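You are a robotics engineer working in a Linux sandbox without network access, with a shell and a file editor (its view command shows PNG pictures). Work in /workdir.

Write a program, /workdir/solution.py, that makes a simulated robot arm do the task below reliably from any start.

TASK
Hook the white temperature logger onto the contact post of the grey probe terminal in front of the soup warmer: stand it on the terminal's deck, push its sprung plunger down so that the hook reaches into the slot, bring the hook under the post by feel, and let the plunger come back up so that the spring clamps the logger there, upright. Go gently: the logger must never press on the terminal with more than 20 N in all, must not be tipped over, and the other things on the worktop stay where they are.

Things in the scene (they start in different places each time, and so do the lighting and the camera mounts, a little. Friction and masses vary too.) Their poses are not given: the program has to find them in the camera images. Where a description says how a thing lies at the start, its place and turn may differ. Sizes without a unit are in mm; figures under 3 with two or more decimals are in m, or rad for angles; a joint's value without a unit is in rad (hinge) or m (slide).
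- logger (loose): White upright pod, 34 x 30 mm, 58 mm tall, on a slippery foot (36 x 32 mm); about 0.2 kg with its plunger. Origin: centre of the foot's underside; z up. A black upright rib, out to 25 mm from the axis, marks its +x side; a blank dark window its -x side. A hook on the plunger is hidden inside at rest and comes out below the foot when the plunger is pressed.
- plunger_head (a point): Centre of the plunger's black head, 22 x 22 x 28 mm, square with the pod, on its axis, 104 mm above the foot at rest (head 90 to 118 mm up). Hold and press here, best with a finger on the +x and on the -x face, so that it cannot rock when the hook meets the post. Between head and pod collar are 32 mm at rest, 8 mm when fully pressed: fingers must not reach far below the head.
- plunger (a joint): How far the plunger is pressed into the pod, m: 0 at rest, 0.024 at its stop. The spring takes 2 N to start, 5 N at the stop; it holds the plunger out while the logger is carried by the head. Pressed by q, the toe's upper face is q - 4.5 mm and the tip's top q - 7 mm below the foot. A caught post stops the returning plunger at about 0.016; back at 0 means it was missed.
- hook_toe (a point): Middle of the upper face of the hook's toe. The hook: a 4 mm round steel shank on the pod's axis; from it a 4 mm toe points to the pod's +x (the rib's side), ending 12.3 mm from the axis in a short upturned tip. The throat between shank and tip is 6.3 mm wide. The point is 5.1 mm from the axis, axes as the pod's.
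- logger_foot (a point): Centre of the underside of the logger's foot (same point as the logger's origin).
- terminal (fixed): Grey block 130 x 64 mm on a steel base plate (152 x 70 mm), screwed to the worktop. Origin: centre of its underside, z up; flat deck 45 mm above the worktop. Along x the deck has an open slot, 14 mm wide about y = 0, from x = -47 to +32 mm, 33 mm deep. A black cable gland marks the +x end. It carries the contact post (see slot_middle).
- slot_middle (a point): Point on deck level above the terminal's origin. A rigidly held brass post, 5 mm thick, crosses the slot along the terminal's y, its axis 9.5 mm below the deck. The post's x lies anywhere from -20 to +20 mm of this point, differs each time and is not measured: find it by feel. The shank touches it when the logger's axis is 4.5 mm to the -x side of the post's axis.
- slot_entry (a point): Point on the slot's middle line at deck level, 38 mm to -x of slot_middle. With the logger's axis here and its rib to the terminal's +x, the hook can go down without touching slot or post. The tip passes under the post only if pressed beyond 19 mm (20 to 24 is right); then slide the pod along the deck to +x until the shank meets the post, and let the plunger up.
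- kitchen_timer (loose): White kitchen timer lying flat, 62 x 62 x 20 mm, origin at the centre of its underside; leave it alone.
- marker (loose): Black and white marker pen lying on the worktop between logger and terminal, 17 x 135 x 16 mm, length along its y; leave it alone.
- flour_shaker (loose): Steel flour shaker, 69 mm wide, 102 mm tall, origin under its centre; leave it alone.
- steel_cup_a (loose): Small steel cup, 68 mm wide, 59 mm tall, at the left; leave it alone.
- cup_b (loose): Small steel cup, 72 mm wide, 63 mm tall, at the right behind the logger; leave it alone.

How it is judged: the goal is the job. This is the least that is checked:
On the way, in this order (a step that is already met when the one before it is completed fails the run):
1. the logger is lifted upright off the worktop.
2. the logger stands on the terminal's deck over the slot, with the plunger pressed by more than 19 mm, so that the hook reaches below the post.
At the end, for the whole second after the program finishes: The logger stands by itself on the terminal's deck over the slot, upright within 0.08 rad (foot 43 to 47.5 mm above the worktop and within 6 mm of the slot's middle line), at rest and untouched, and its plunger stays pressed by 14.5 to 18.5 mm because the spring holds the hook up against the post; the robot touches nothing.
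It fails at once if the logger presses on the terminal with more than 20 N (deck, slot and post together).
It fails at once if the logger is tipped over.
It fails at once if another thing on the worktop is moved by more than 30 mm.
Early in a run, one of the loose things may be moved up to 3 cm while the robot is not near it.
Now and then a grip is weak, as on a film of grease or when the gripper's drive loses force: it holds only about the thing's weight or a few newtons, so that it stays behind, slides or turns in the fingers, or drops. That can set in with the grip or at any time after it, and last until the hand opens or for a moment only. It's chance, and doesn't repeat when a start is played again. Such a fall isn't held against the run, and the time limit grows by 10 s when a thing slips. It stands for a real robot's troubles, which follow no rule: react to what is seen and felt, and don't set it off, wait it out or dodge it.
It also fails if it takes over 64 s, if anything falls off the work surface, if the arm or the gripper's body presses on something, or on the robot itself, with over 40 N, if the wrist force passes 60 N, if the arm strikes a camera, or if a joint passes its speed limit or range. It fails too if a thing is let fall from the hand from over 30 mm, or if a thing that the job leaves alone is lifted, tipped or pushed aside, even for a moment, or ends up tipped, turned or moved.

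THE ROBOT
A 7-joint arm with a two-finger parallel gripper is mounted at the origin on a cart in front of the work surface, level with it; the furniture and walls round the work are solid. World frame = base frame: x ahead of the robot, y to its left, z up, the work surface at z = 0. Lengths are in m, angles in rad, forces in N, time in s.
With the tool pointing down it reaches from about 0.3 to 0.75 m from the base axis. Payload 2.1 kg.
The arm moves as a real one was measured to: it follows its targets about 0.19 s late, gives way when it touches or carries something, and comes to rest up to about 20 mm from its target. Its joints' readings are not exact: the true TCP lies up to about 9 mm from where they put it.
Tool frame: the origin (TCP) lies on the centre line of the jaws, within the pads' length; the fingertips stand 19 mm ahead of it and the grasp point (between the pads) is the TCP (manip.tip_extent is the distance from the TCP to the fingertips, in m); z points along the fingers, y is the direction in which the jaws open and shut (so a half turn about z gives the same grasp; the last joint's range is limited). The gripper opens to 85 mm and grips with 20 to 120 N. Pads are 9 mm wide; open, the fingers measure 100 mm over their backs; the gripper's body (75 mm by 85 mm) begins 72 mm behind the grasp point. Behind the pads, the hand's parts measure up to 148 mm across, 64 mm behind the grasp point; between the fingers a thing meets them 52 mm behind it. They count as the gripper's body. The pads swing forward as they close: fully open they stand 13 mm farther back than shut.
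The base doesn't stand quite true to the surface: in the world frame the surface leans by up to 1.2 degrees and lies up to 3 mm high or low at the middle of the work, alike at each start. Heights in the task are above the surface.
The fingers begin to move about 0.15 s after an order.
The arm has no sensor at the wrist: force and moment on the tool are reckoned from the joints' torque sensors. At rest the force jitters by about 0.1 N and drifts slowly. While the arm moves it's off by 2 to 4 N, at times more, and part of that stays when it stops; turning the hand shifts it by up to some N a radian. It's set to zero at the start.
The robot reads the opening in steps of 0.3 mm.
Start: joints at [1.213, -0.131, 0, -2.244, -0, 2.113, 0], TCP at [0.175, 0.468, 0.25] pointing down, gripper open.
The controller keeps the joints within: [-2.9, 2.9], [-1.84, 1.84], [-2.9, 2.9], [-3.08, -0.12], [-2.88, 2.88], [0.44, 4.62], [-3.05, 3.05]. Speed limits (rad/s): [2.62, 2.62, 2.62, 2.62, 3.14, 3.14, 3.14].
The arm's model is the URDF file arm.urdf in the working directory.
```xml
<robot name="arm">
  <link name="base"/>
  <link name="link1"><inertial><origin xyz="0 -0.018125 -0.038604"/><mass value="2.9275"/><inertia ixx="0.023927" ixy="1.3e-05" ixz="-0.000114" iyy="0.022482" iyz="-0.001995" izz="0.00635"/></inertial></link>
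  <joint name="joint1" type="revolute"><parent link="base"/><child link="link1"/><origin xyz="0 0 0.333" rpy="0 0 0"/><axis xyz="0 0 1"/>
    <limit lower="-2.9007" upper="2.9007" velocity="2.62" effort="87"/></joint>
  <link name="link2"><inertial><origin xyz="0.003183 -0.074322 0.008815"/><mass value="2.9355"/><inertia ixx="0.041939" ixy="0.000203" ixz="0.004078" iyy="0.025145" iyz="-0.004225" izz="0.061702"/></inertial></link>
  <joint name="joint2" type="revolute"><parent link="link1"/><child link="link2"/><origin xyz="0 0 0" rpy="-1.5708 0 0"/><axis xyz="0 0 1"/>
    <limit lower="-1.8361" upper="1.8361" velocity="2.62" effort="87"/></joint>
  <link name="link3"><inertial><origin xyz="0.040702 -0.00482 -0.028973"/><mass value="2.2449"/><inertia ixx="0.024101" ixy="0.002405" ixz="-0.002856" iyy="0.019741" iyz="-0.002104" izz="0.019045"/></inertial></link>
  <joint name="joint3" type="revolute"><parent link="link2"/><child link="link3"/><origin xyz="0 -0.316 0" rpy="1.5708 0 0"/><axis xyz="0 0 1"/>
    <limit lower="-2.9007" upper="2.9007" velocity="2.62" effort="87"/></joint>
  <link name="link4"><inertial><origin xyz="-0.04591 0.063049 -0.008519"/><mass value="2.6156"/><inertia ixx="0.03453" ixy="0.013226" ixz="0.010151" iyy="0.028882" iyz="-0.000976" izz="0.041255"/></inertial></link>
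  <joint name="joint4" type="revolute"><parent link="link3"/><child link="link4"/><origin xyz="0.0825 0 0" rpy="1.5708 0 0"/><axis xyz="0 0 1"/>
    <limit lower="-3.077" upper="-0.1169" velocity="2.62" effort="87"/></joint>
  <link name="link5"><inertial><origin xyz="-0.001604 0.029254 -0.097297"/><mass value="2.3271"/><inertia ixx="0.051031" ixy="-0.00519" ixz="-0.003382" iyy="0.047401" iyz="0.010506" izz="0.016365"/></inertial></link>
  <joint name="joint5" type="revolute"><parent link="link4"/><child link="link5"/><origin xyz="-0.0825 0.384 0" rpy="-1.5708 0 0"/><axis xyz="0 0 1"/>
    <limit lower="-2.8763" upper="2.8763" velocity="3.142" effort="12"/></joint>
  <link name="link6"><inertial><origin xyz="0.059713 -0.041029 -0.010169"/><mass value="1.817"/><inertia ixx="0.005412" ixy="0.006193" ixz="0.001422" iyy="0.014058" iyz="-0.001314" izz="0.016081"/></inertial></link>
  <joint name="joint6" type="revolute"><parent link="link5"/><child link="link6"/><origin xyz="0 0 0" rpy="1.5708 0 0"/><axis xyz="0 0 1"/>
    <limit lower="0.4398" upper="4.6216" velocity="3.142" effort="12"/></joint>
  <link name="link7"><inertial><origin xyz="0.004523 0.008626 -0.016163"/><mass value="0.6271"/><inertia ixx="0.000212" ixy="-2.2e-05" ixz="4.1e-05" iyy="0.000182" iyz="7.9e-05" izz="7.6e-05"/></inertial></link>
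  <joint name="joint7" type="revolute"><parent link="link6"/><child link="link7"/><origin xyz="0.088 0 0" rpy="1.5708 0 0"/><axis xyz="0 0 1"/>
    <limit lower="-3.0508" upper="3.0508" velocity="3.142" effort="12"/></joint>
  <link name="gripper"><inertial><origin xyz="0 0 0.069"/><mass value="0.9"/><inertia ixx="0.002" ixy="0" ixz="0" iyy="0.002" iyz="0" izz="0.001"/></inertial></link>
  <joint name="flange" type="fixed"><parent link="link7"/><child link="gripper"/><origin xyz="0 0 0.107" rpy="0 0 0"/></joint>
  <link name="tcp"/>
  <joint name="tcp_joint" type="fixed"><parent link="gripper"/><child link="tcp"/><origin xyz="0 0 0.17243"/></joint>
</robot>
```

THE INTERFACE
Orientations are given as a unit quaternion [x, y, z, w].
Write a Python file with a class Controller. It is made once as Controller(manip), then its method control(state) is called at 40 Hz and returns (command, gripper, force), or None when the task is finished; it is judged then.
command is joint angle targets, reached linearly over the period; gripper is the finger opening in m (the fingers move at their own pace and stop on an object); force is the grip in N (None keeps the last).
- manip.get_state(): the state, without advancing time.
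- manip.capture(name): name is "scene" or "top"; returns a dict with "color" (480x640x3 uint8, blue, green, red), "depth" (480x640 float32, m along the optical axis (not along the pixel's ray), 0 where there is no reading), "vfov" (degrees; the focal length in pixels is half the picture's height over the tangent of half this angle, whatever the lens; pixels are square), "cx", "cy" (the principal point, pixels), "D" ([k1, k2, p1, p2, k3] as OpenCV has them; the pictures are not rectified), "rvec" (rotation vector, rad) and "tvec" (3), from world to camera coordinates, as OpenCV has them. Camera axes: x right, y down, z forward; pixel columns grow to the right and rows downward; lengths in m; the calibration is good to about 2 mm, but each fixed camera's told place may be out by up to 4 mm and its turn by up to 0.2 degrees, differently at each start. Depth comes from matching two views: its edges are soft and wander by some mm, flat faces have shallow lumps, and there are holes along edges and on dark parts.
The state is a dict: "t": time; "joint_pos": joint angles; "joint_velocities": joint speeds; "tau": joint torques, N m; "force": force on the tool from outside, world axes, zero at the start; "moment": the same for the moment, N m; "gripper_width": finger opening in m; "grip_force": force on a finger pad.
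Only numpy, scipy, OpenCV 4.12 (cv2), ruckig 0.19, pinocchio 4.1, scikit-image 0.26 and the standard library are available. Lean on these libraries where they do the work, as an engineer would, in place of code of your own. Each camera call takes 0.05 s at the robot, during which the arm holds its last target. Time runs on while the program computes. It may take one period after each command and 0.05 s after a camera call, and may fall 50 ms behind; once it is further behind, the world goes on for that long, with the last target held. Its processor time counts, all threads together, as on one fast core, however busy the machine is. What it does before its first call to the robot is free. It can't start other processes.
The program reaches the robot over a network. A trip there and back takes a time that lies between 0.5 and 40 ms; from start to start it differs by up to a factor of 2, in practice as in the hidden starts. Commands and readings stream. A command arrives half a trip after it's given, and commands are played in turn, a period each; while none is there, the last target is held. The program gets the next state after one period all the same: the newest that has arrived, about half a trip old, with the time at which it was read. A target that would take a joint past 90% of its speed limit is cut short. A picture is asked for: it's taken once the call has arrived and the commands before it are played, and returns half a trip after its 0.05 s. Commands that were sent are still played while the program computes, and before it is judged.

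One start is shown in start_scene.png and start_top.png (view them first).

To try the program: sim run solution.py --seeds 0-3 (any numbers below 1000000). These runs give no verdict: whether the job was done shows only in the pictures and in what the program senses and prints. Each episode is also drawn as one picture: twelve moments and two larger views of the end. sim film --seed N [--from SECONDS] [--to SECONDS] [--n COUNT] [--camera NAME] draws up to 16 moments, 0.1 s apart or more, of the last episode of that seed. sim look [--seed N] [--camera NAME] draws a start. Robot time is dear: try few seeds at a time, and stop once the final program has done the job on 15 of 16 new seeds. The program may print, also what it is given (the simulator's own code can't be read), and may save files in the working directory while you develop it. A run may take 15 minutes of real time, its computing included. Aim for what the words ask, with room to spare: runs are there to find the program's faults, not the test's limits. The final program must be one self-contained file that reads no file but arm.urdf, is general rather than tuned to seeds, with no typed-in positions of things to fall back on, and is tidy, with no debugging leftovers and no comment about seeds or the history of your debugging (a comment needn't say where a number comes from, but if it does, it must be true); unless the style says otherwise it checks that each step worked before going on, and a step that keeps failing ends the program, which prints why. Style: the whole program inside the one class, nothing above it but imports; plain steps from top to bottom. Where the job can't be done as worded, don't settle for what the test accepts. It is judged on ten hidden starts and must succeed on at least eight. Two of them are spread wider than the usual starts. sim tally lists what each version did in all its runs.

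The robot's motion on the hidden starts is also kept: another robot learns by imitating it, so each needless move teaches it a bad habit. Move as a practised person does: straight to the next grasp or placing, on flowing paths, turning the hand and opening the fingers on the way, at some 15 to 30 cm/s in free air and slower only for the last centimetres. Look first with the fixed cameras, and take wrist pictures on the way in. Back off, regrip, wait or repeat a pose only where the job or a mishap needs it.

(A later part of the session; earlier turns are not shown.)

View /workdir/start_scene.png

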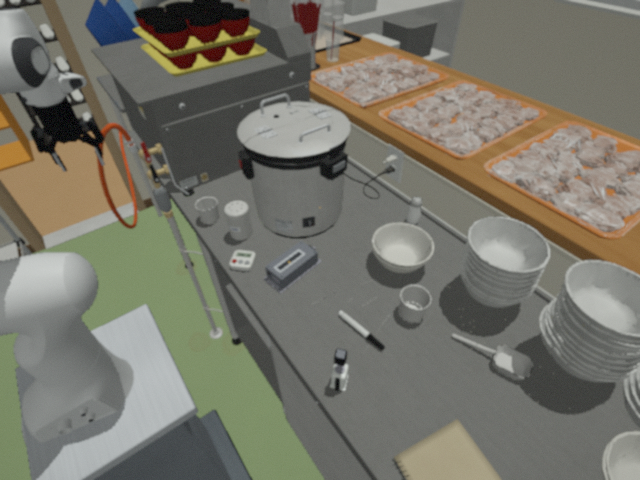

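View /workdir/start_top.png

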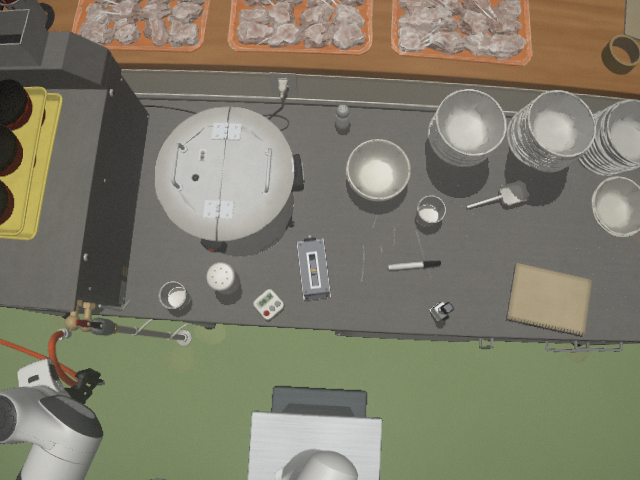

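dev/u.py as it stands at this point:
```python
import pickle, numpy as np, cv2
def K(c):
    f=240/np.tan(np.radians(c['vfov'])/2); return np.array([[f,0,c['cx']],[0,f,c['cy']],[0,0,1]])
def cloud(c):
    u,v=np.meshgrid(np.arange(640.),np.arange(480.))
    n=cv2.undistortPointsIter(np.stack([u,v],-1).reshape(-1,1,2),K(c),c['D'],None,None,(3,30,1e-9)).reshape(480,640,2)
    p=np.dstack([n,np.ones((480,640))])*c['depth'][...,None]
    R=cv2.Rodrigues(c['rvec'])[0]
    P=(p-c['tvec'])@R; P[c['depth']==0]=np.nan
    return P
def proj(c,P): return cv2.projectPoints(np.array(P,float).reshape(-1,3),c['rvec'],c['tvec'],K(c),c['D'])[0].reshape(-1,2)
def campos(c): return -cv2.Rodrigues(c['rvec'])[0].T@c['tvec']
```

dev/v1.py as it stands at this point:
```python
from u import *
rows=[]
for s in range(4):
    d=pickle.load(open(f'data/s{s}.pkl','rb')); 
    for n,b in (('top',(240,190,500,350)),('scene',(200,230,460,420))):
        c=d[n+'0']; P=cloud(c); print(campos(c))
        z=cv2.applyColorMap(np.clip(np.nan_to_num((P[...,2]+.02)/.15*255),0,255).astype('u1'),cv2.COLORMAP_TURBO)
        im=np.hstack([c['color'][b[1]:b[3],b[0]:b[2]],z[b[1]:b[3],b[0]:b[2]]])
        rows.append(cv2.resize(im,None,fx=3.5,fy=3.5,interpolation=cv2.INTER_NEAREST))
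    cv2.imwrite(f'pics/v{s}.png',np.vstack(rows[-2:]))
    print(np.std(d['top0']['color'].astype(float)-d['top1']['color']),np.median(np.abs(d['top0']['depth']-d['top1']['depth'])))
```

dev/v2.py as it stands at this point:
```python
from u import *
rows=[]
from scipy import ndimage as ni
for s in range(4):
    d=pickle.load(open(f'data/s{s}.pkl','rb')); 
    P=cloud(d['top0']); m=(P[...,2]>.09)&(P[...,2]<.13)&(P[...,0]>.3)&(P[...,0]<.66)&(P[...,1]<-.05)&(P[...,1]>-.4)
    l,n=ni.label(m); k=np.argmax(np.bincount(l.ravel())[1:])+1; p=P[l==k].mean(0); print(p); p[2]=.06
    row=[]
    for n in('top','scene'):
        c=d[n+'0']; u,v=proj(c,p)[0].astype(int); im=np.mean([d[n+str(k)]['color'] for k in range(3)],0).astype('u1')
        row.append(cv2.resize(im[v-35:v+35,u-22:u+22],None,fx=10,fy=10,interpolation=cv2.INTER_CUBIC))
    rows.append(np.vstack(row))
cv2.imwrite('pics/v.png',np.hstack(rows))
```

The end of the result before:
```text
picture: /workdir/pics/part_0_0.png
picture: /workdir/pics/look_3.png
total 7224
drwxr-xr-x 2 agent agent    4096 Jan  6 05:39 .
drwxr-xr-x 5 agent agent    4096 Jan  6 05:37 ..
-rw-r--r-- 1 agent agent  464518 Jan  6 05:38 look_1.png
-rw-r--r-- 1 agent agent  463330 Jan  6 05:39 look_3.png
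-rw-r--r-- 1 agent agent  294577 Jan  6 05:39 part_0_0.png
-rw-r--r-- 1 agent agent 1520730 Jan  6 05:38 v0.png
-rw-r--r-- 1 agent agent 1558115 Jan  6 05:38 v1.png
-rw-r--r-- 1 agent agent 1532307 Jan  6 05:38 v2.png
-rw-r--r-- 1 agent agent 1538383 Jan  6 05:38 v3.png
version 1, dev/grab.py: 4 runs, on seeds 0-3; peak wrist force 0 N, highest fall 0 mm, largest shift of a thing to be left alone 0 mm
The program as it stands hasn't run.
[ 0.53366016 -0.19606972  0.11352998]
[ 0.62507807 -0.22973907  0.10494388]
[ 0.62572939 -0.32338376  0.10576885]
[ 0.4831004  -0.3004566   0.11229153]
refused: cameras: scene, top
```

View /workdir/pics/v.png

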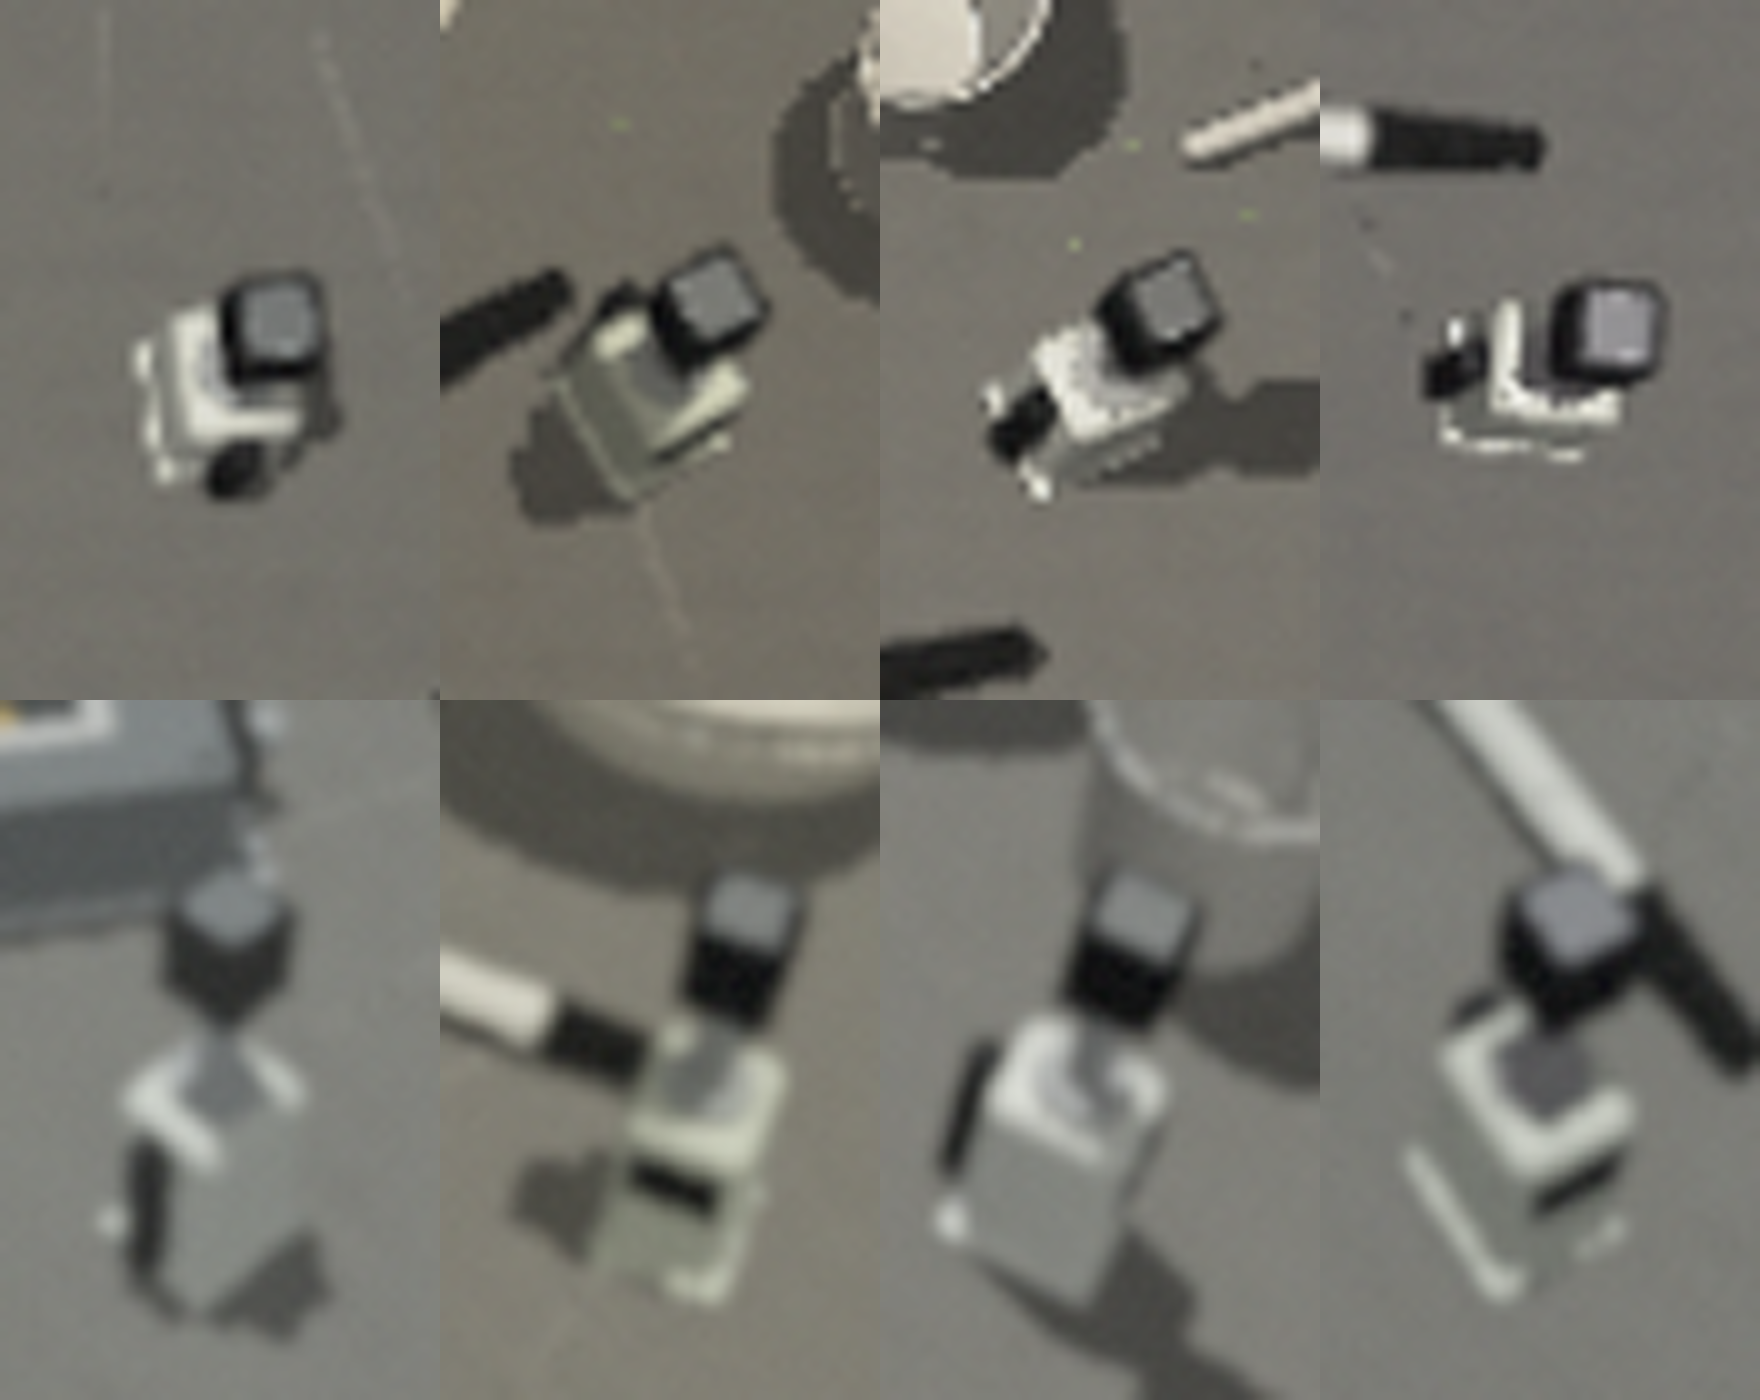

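```bash
cd /workdir; cat > dev/v3.py <<'E'
from u import *
ims=[]
for s in range(4):
    d=pickle.load(open(f'data/s{s}.pkl','rb')); 
    H=np.full((300,400),-.1)
    for n in('top','scene'):
        P=cloud(d[n+'0']).reshape(-1,3); P=P[np.isfinite(P[:,0])]
        i=((.95-P[:,0])/.003).astype(int); j=((.65-P[:,1])/.003).astype(int); k=(i>=0)&(i<300)&(j>=0)&(j<400)
        np.maximum.at(H,(i[k],j[k]),P[k,2])
        m=(abs(P[:,2])<.02)&(P[:,0]>.42)&(P[:,0]<.75)&(P[:,1]>-.45)&(P[:,1]<.2); Q=P[m]
        for it in range(4):
            A=np.c_[Q[:,0]-.55,Q[:,1]+.1,np.ones(len(Q))]; co=np.linalg.lstsq(A,Q[:,2],rcond=None)[0]; r=A@co-Q[:,2]; Q=Q[abs(r)<2.5*r.std()]
        print(s,n,co.round(4),r.std().round(4))
    im=cv2.resize(cv2.applyColorMap(np.clip((H+.02)/.4*255,0,255).astype('u1'),cv2.COLORMAP_TURBO),None,fx=2,fy=2)
    for x in np.arange(.1,.95,.1): cv2.line(im,(0,int((.95-x)/.0015)),(800,int((.95-x)/.0015)),(255,255,255)); cv2.putText(im,'%.1f'%x,(0,int((.95-x)/.0015)),0,.5,(255,255,255))
    for y in np.arange(-.5,.65,.1): cv2.line(im,(int((.65-y)/.0015),0),(int((.65-y)/.0015),600),(255,255,255)); cv2.putText(im,'%.1f'%y,(int((.65-y)/.0015),595),0,.5,(255,255,255))
    ims.append(im)
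cv2.imwrite('pics/v.png',np.vstack([np.hstack(ims[:2]),np.hstack(ims[2:])]))
E
python3 dev/v3.py
```

View /workdir/pics/v.png

```text
0 top [-0.0155 -0.0001  0.0024] 0.0033
0 scene [-0.0178  0.0022  0.0032] 0.0016
1 top [-0.0181  0.0022 -0.0033] 0.0033
1 scene [-0.0144  0.0018 -0.0008] 0.0017
2 top [-0.0163  0.0017 -0.    ] 0.0034
2 scene [-0.0151  0.0024 -0.0007] 0.0017
3 top [-0.0153 -0.0031  0.0014] 0.0034
3 scene [-0.0159 -0.0036  0.0022] 0.0017
```

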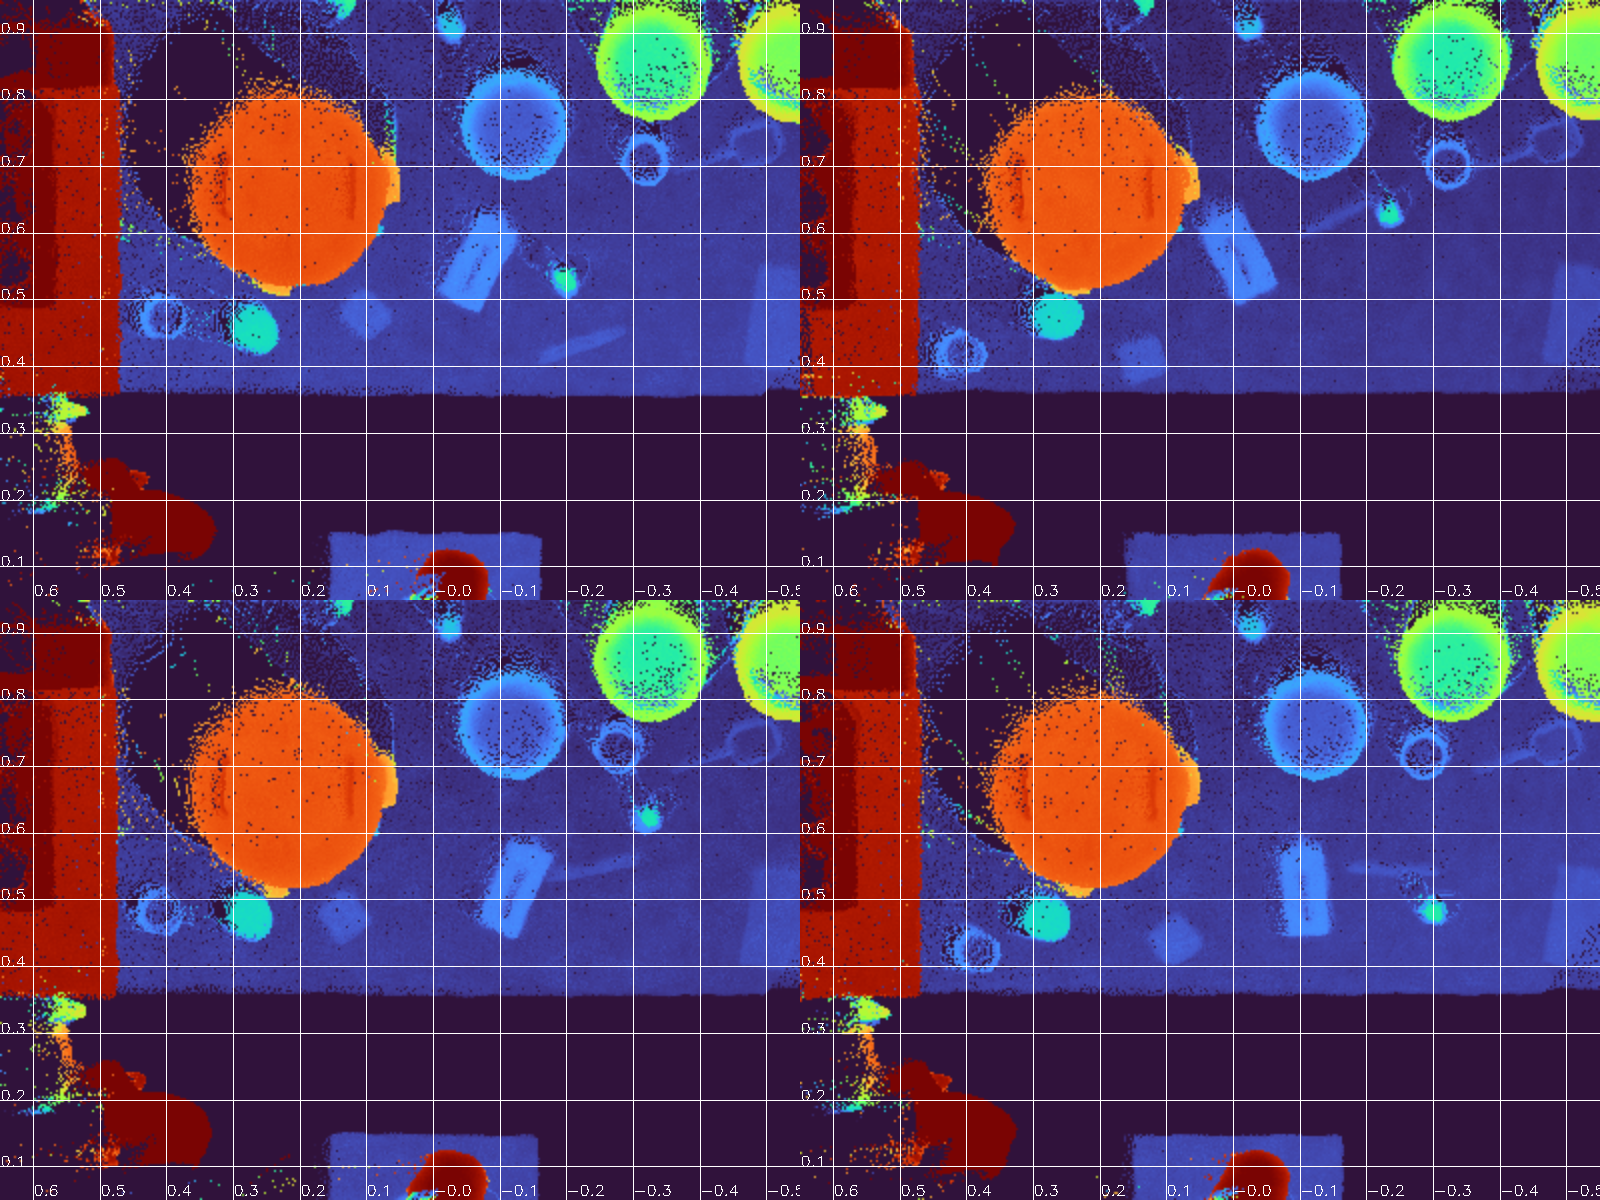

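```bash
cd /workdir; cat > dev/exp1.py <<'E'
import pickle, time, numpy as np, pinocchio as pin, sys
from scipy.spatial.transform import Rotation as Ro
class Controller:
    def __init__(s, manip):
        s.m=manip; s.model=pin.buildModelFromUrdf('arm.urdf'); s.data=s.model.createData(); s.f=s.model.getFrameId('tcp')
        s.log=[]; s.caps=[]; s.g=s.run(); s.w=.06
    def fk(s,q):
        pin.framesForwardKinematics(s.model,s.data,q); return s.data.oMf[s.f].copy()
    def ik(s,p,yaw):
        R=Ro.from_euler('xz',[np.pi,yaw]).as_matrix(); q=s.q.copy()
        for i in range(4):
            T=s.fk(q); e=np.r_[p-T.translation,pin.log3(R@T.rotation.T)]
            J=pin.computeFrameJacobian(s.model,s.data,q,s.f,pin.LOCAL_WORLD_ALIGNED); J[:,2]=0
            q+=np.linalg.lstsq(J,e,rcond=1e-6)[0]
        s.q=q; return q
    def go(s,x,T):
        x=np.array(x); a=s.x.copy(); n=int(T*40)
        for i in range(1,n+1):
            u=i/n; s.x=a+(x-a)*(10*u**3-15*u**4+6*u**5); yield s.ik(s.x[:3],s.x[3])
    def cap(s):
        s.caps.append(dict(state=s.st,top=s.m.capture('top'),scene=s.m.capture('scene')))
    def run(s):
        s.q=s.st['joint_pos'].copy(); T=s.fk(s.q); s.x=np.r_[T.translation,np.arctan2(T.rotation[1,0],T.rotation[0,0])]; print(s.x)
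        s.cap()
        for x,T in (([.55,-.25,.2,1.2],3.5),([.55,-.25,.17,-.5],1.5),([.5,-.3,.17,-2],1.5),([.53,-.04,.17,-1.57],2.)):
            yield from s.go(x,T); yield from s.go(x,.8); s.cap()
        s.w=.022
        yield from s.go([.53,-.04,.15,-1.57],1.5); yield from s.go(s.x,.5)
        yield from s.go([.58,-.04,.15,-1.57],3); yield from s.go(s.x,.5); s.cap()
        yield from s.go([.58,-.03,.15,-1.57],1); yield from s.go(s.x,.5)
        yield from s.go([.58,-.03,.17,-1.57],1); yield from s.go(s.x,.5)
        yield from s.go([.53,-.04,.17,1.57],2.5); yield from s.go(s.x,.5); s.cap()
    def control(s,st):
        s.st=st
        q=next(s.g,None)
        if q is None:
            fn='data/e1_%d.pkl'%int(time.time()*1e3); print(fn); pickle.dump((s.log,s.caps),open(fn,'wb')); return None
        s.log.append(dict(st,q=q.copy(),x=s.x.copy(),p=s.fk(st['joint_pos']).translation))
        return q,s.w,40
E
sim run dev/exp1.py --seeds 4-5; ls pics data; python3 -c "import matplotlib"
```

```text
seed 4: ran (25.32 s)
  peaks (forces smoothed over 0.04 s; joint_speed as a share of its limit): {'wrist_N': 0.75, 'joint_speed': 0.7}
  printed:
    [0.17510725 0.46835999 0.24930893 1.21301263]
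    data/e1_1799214080168.pkl
seed 5: ran (25.31 s)
  peaks (forces smoothed over 0.04 s; joint_speed as a share of its limit): {'wrist_N': 0.75, 'joint_speed': 0.7}
  printed:
    [0.17510499 0.46835423 0.24930562 1.21301346]
    data/e1_1799214079810.pkl
seed 4 drawn, picture: /workdir/pics/film_6_4.png
seed 5 drawn, picture: /workdir/pics/film_6_5.png
2 run
data:
e1_1799214079810.pkl
e1_1799214080168.pkl
s0.pkl
s1.pkl
s2.pkl
s3.pkl

pics:
film_6_4.png
film_6_5.png
look_1.png
look_3.png
part_0_0.png
v.png
v0.png
v1.png
v2.png
v3.png
Traceback (most recent call last):
  File "<string>", line 1, in <module>
    import matplotlib
ModuleNotFoundError: No module named 'matplotlib'
```

```bash
cd /workdir; mv data/e1_*168.pkl data/e4.pkl; mv data/e1_*810.pkl data/e5.pkl
cat >> dev/u.py <<'E'
def plot(fn,t,panels,W=1600,H=220,marks=()):
    out=[]; t=np.array(t); cols=[(0,0,220),(0,150,0),(220,0,0),(0,150,200),(180,0,180),(160,160,0),(0,0,0)]
    for name,Y in panels:
        Y=np.array(Y,float).reshape(len(t),-1); im=np.full((H,W,3),255,'u1'); lo,hi=np.nanmin(Y),np.nanmax(Y)+1e-9
        X=lambda a:60+(a-t[0])/(t[-1]-t[0])*(W-70); Z=lambda a:H-15-(a-lo)/(hi-lo)*(H-25)
        st=10**np.floor(np.log10((hi-lo)/3)); st*= 1 if (hi-lo)/st<8 else 2 if (hi-lo)/st<16 else 5
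        for g in np.arange(np.ceil(lo/st)*st,hi,st): cv2.line(im,(60,int(Z(g))),(W,int(Z(g))),(220,)*3); cv2.putText(im,'%.4g'%round(g,8),(0,int(Z(g))+4),0,.4,(0,0,0))
        for g in np.arange(np.ceil(t[0]),t[-1]): cv2.line(im,(int(X(g)),0),(int(X(g)),H),(220,)*3); cv2.putText(im,'%d'%g,(int(X(g)),H-2),0,.4,(0,0,0))
        for k in range(Y.shape[1]): cv2.polylines(im,[np.c_[X(t),Z(np.nan_to_num(Y[:,k]))].astype('i4')],False,cols[k%7],1,cv2.LINE_AA)
        cv2.putText(im,name,(70,15),0,.55,(0,0,0)); out.append(im)
    cv2.imwrite(fn,np.vstack(out))
E
cat > dev/v4.py <<'E'
from u import *
import pinocchio as pin
model=pin.buildModelFromUrdf('arm.urdf'); data=model.createData(); f=model.getFrameId('tcp')
rows=[]
for s in (4,5):
    L,C=pickle.load(open(f'data/e{s}.pkl','rb')); g=lambda k:np.array([l[k] for l in L])
    plot(f'pics/p{s}.png',g('t'),[('err mm',(g('p')-g('x')[:,:3])[:,:].clip(-.02,.02)*1e3),('qerr',(g('joint_pos')-g('q')).clip(-.03,.03)),('F',g('force')),('M',g('moment')),('x',g('x')[:,:3])])
    row=[]
    for c in C[1:]:
        pin.framesForwardKinematics(model,data,c['state']['joint_pos']); T=data.oMf[f]
        k=c['scene']; u,v=proj(k,T.translation)[0].astype(int); 
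        im=cv2.resize(k['color'][v-100:v+30,u-45:u+45],None,fx=3.5,fy=3.5,interpolation=cv2.INTER_CUBIC)
        w=c['state']['gripper_width']/2
        for p in proj(k,[T.act(np.array([0,a*w,b])) for a in(-1,1) for b in(.019,-.019)]): cv2.circle(im,tuple(((p-[u-45,v-100]+.5)*3.5).astype(int)),2,(0,0,255),-1)
        z=cloud(k)[v-100:v+30,u-45:u+45,2]; z=cv2.resize(cv2.applyColorMap(np.clip(np.nan_to_num(z/.4*255),0,255).astype('u1'),cv2.COLORMAP_TURBO),None,fx=3.5,fy=3.5,interpolation=0)
        row.append(np.vstack([im,z]) if s==4 else im)
    rows.append(np.hstack(row))
    cv2.imwrite(f'pics/t{s}.png',np.vstack([np.hstack([C[i][n]['color'] for i in(1,2,5)]) for n in('top','scene')]))
cv2.imwrite('pics/v.png',np.vstack(rows))
E
python3 dev/v4.py
```

View /workdir/pics/v.png

View /workdir/pics/p4.png

View /workdir/pics/t4.png

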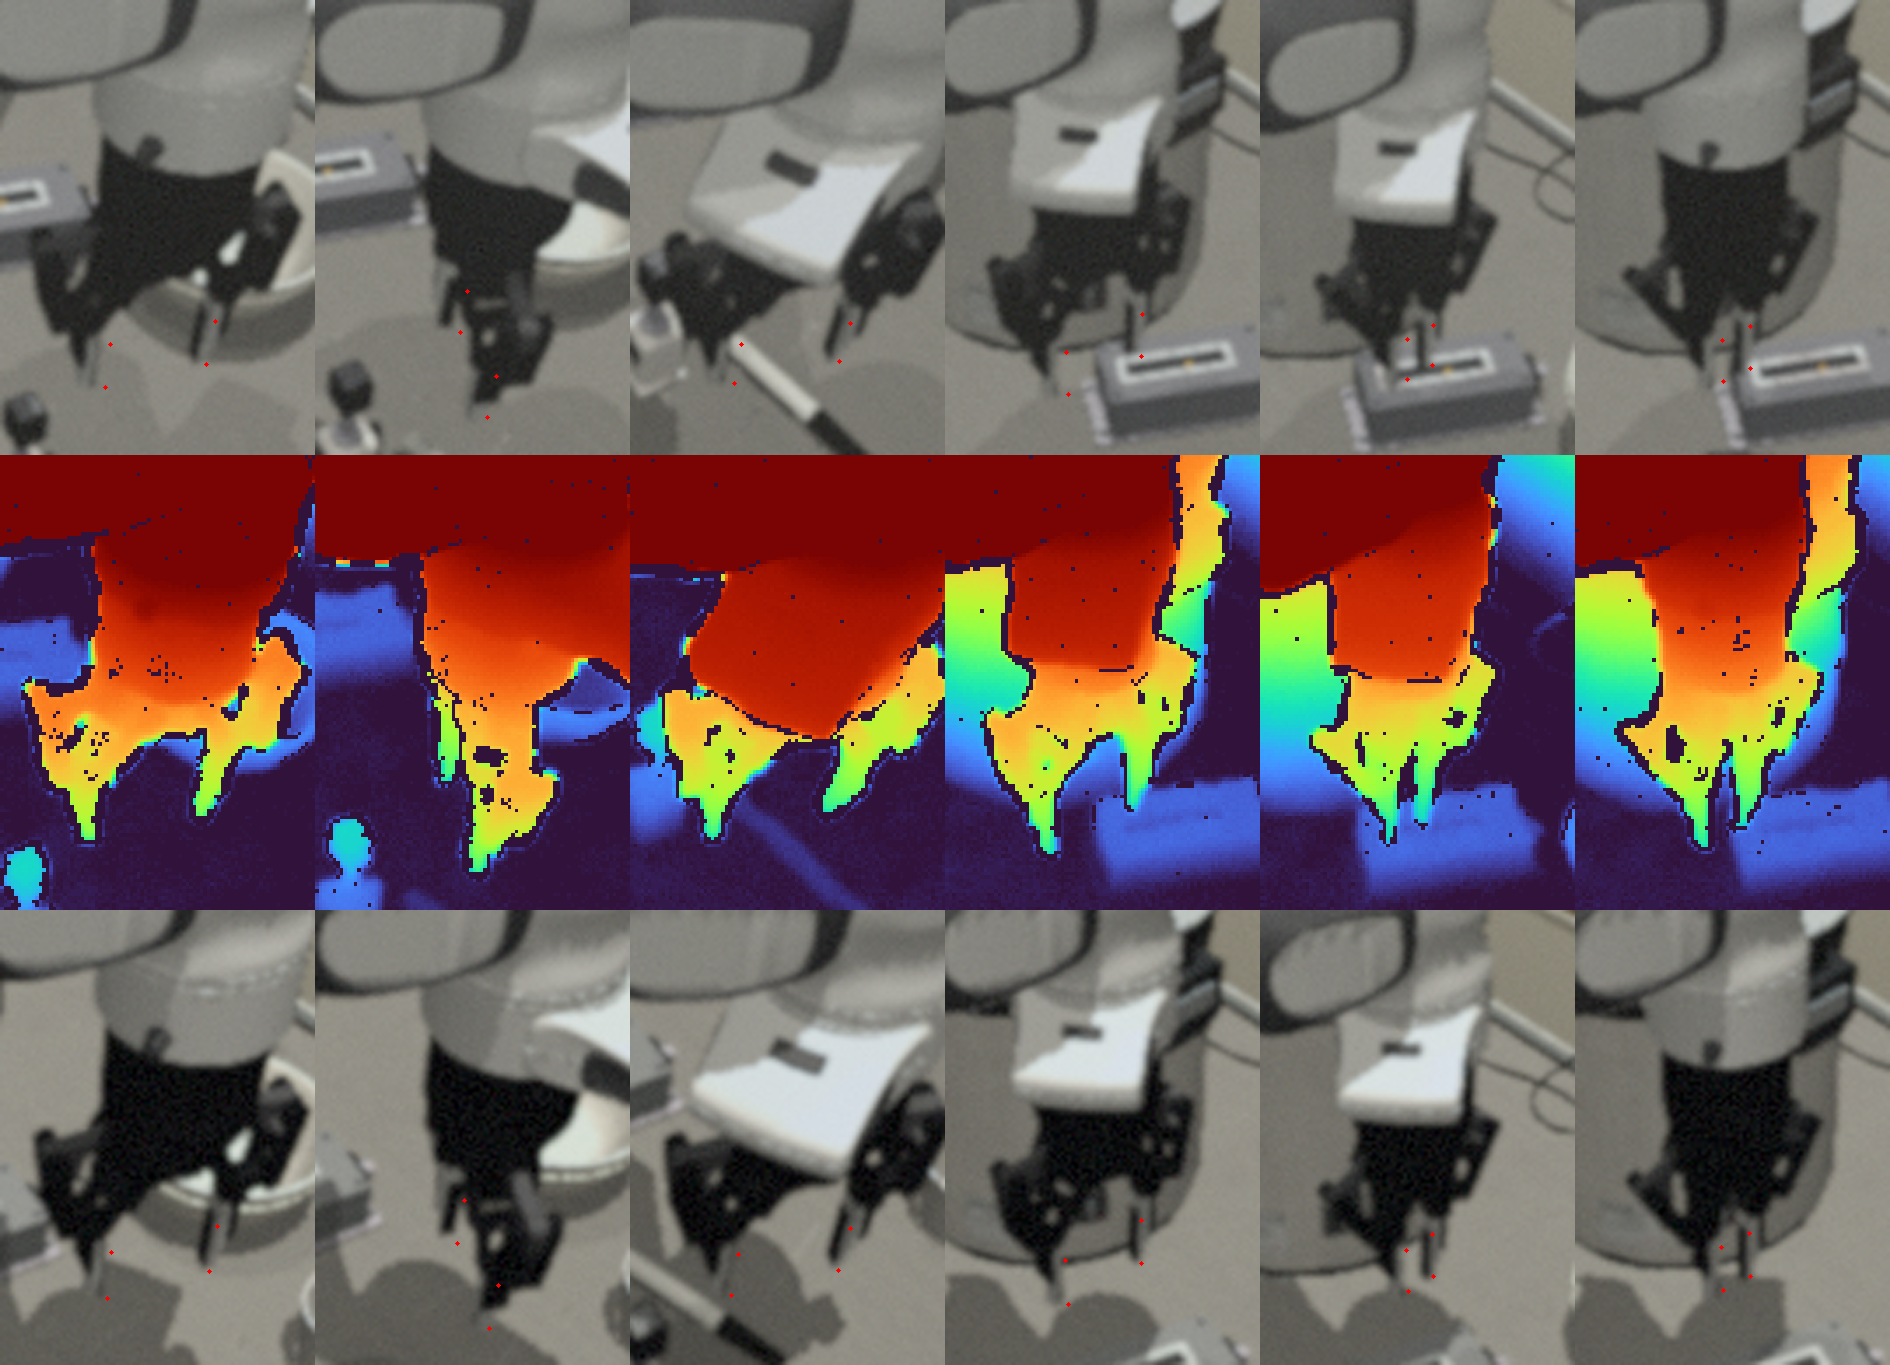

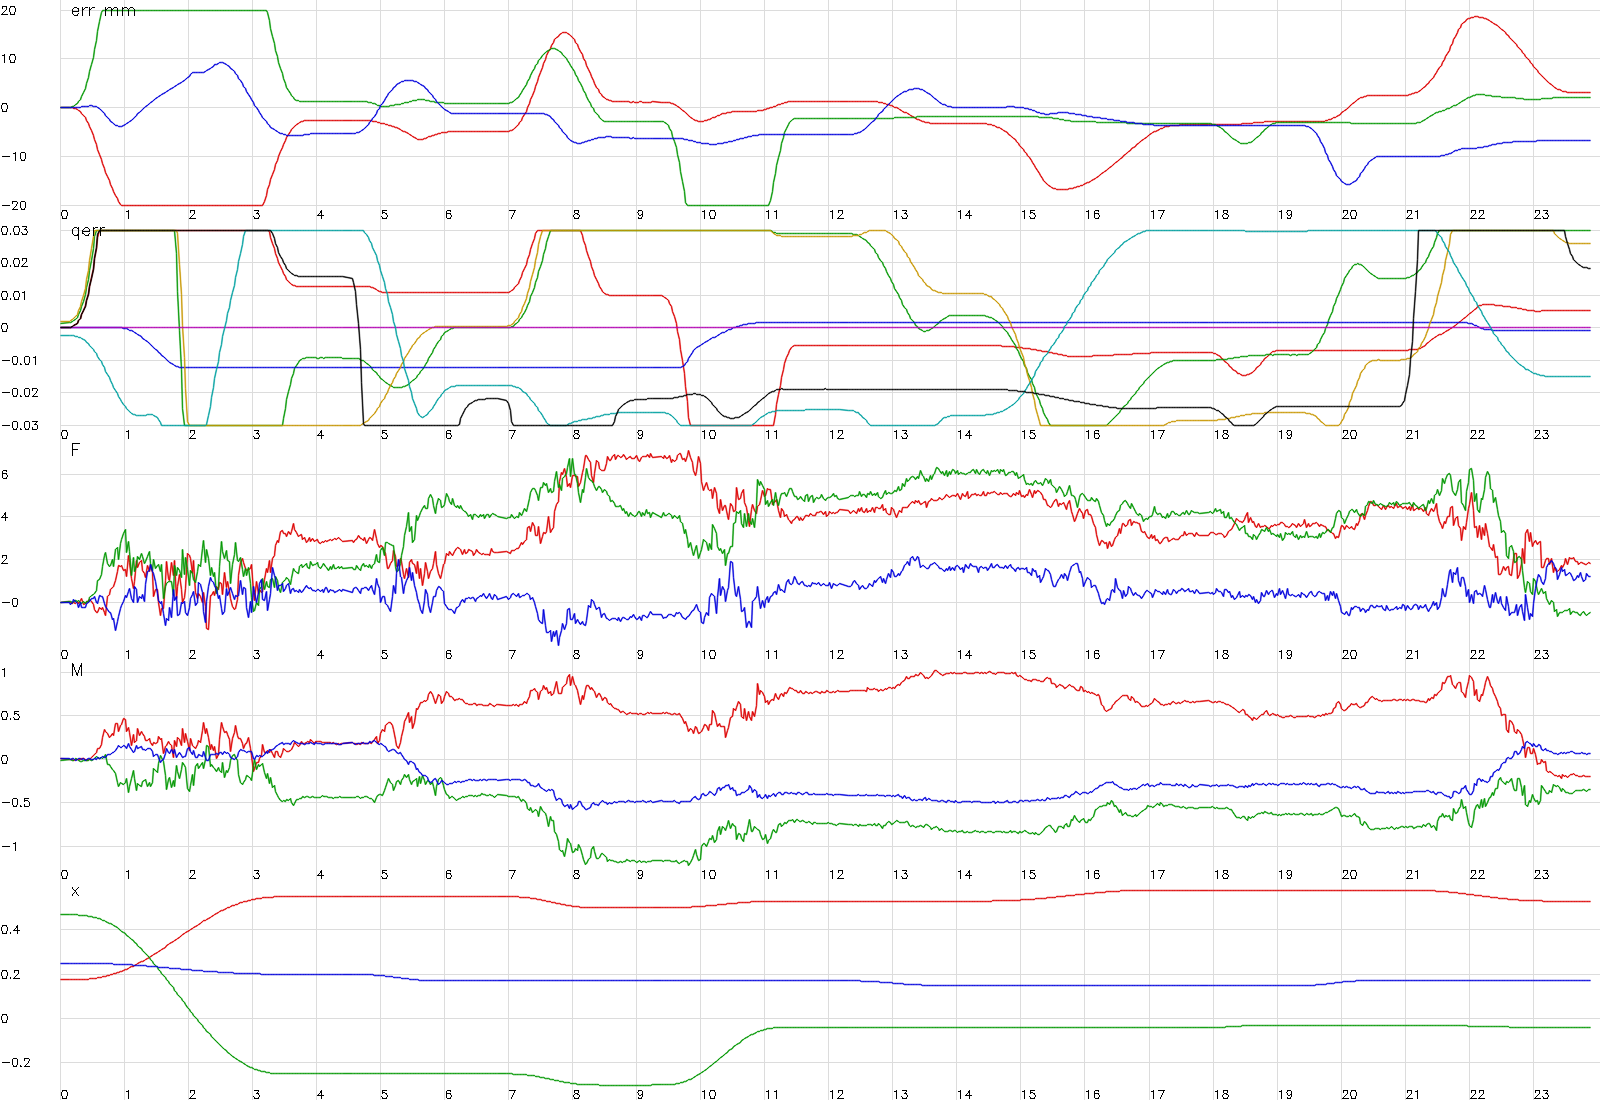

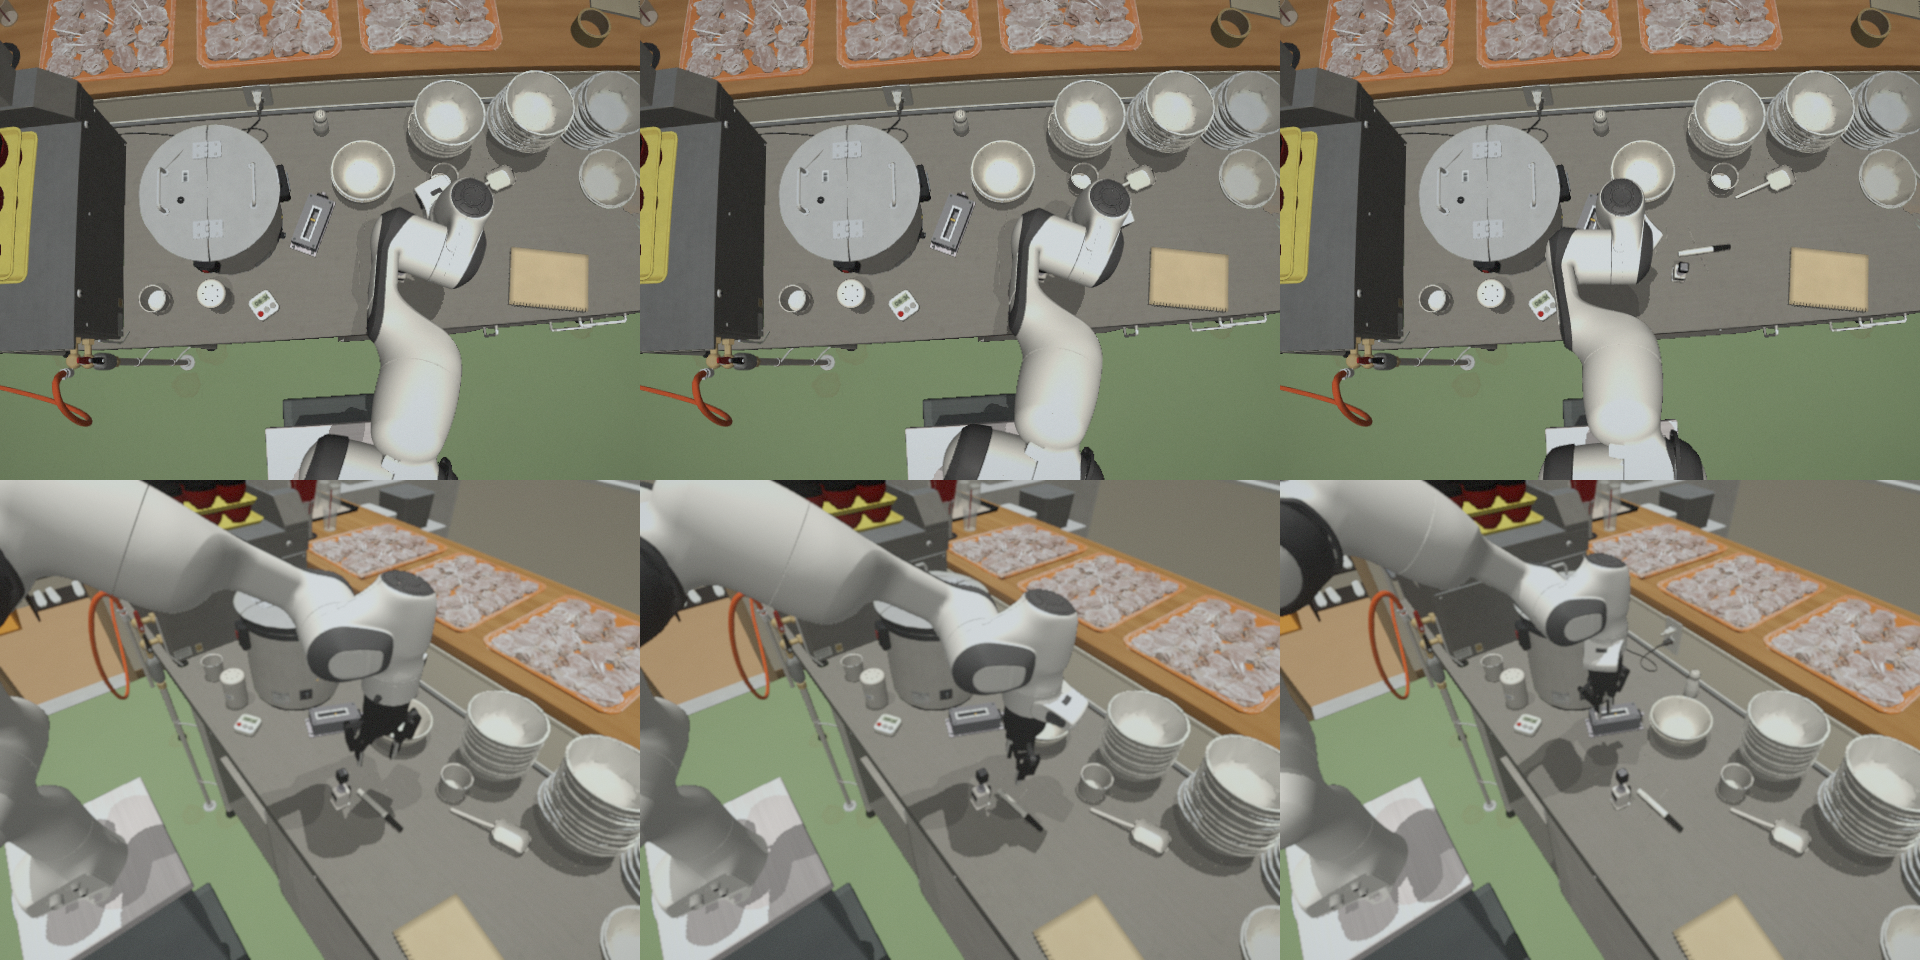

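```bash
cd /workdir; cat > dev/id.py <<'E'
from u import *
import pinocchio as pin
from scipy.signal import savgol_filter as sg
from scipy.optimize import least_squares
np.set_printoptions(precision=3,suppress=True,linewidth=150)
model=pin.buildModelFromUrdf('arm.urdf'); data=model.createData(); f=model.getFrameId('tcp'); fg=model.getFrameId('gripper')
for s in (4,5):
    L,C=pickle.load(open(f'data/e{s}.pkl','rb')); g=lambda k:np.array([l[k] for l in L])
    t,q,qd,v=g('t'),g('joint_pos'),g('q'),g('joint_velocities'); print(np.unique(np.diff(t).round(3),return_counts=True))
    v=sg(q,7,3,1,.025,axis=0); a=sg(q,11,3,2,.025,axis=0)
    qc=np.array([np.interp(t-.045,t,qd[:,j]) for j in range(7)]).T
    Kq=np.diag([40,30,50,25,35,25,10.]);Dq=np.diag([4,6,5,5,3,2,1.]);Kx=np.diag([750]*3+[15.]*3);Dx=np.diag([37]*3+[2.]*3)
    P=[]
    for nm,fr,kx in(('flange',fg,750),('flange400',fg,400)):
      Kx=np.diag([kx]*3+[15.]*3)
      r=[]
      for i in range(len(t)):
        J=pin.computeFrameJacobian(model,data,q[i],fr,pin.LOCAL_WORLD_ALIGNED)
        r.append((J.T@Kx@J+Kq)@(qc[i]-q[i])-(J.T@Dx@J+Dq)@v[i]-pin.rnea(model,data,q[i],v[i],a[i])+pin.computeGeneralizedGravity(model,data,q[i]))
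      r=np.array(r); P+=[(nm+' 1 2 4',r[:,[0,1,3]].clip(-4,4)),(nm+' 3 5 6 7',r[:,[2,4,5,6]].clip(-2,2))]
    plot(f'pics/p{s}.png',t,P+[('v 1 2 4 6 7',v[:,[0,1,3,5,6]].clip(-.2,.2))])
E
python3 dev/id.py
```

View /workdir/pics/p4.png

```text
(array([0.025, 0.142, 0.15 ]), array([921,   5,   1]))
(array([0.025, 0.133, 0.142]), array([921,   1,   5]))
```

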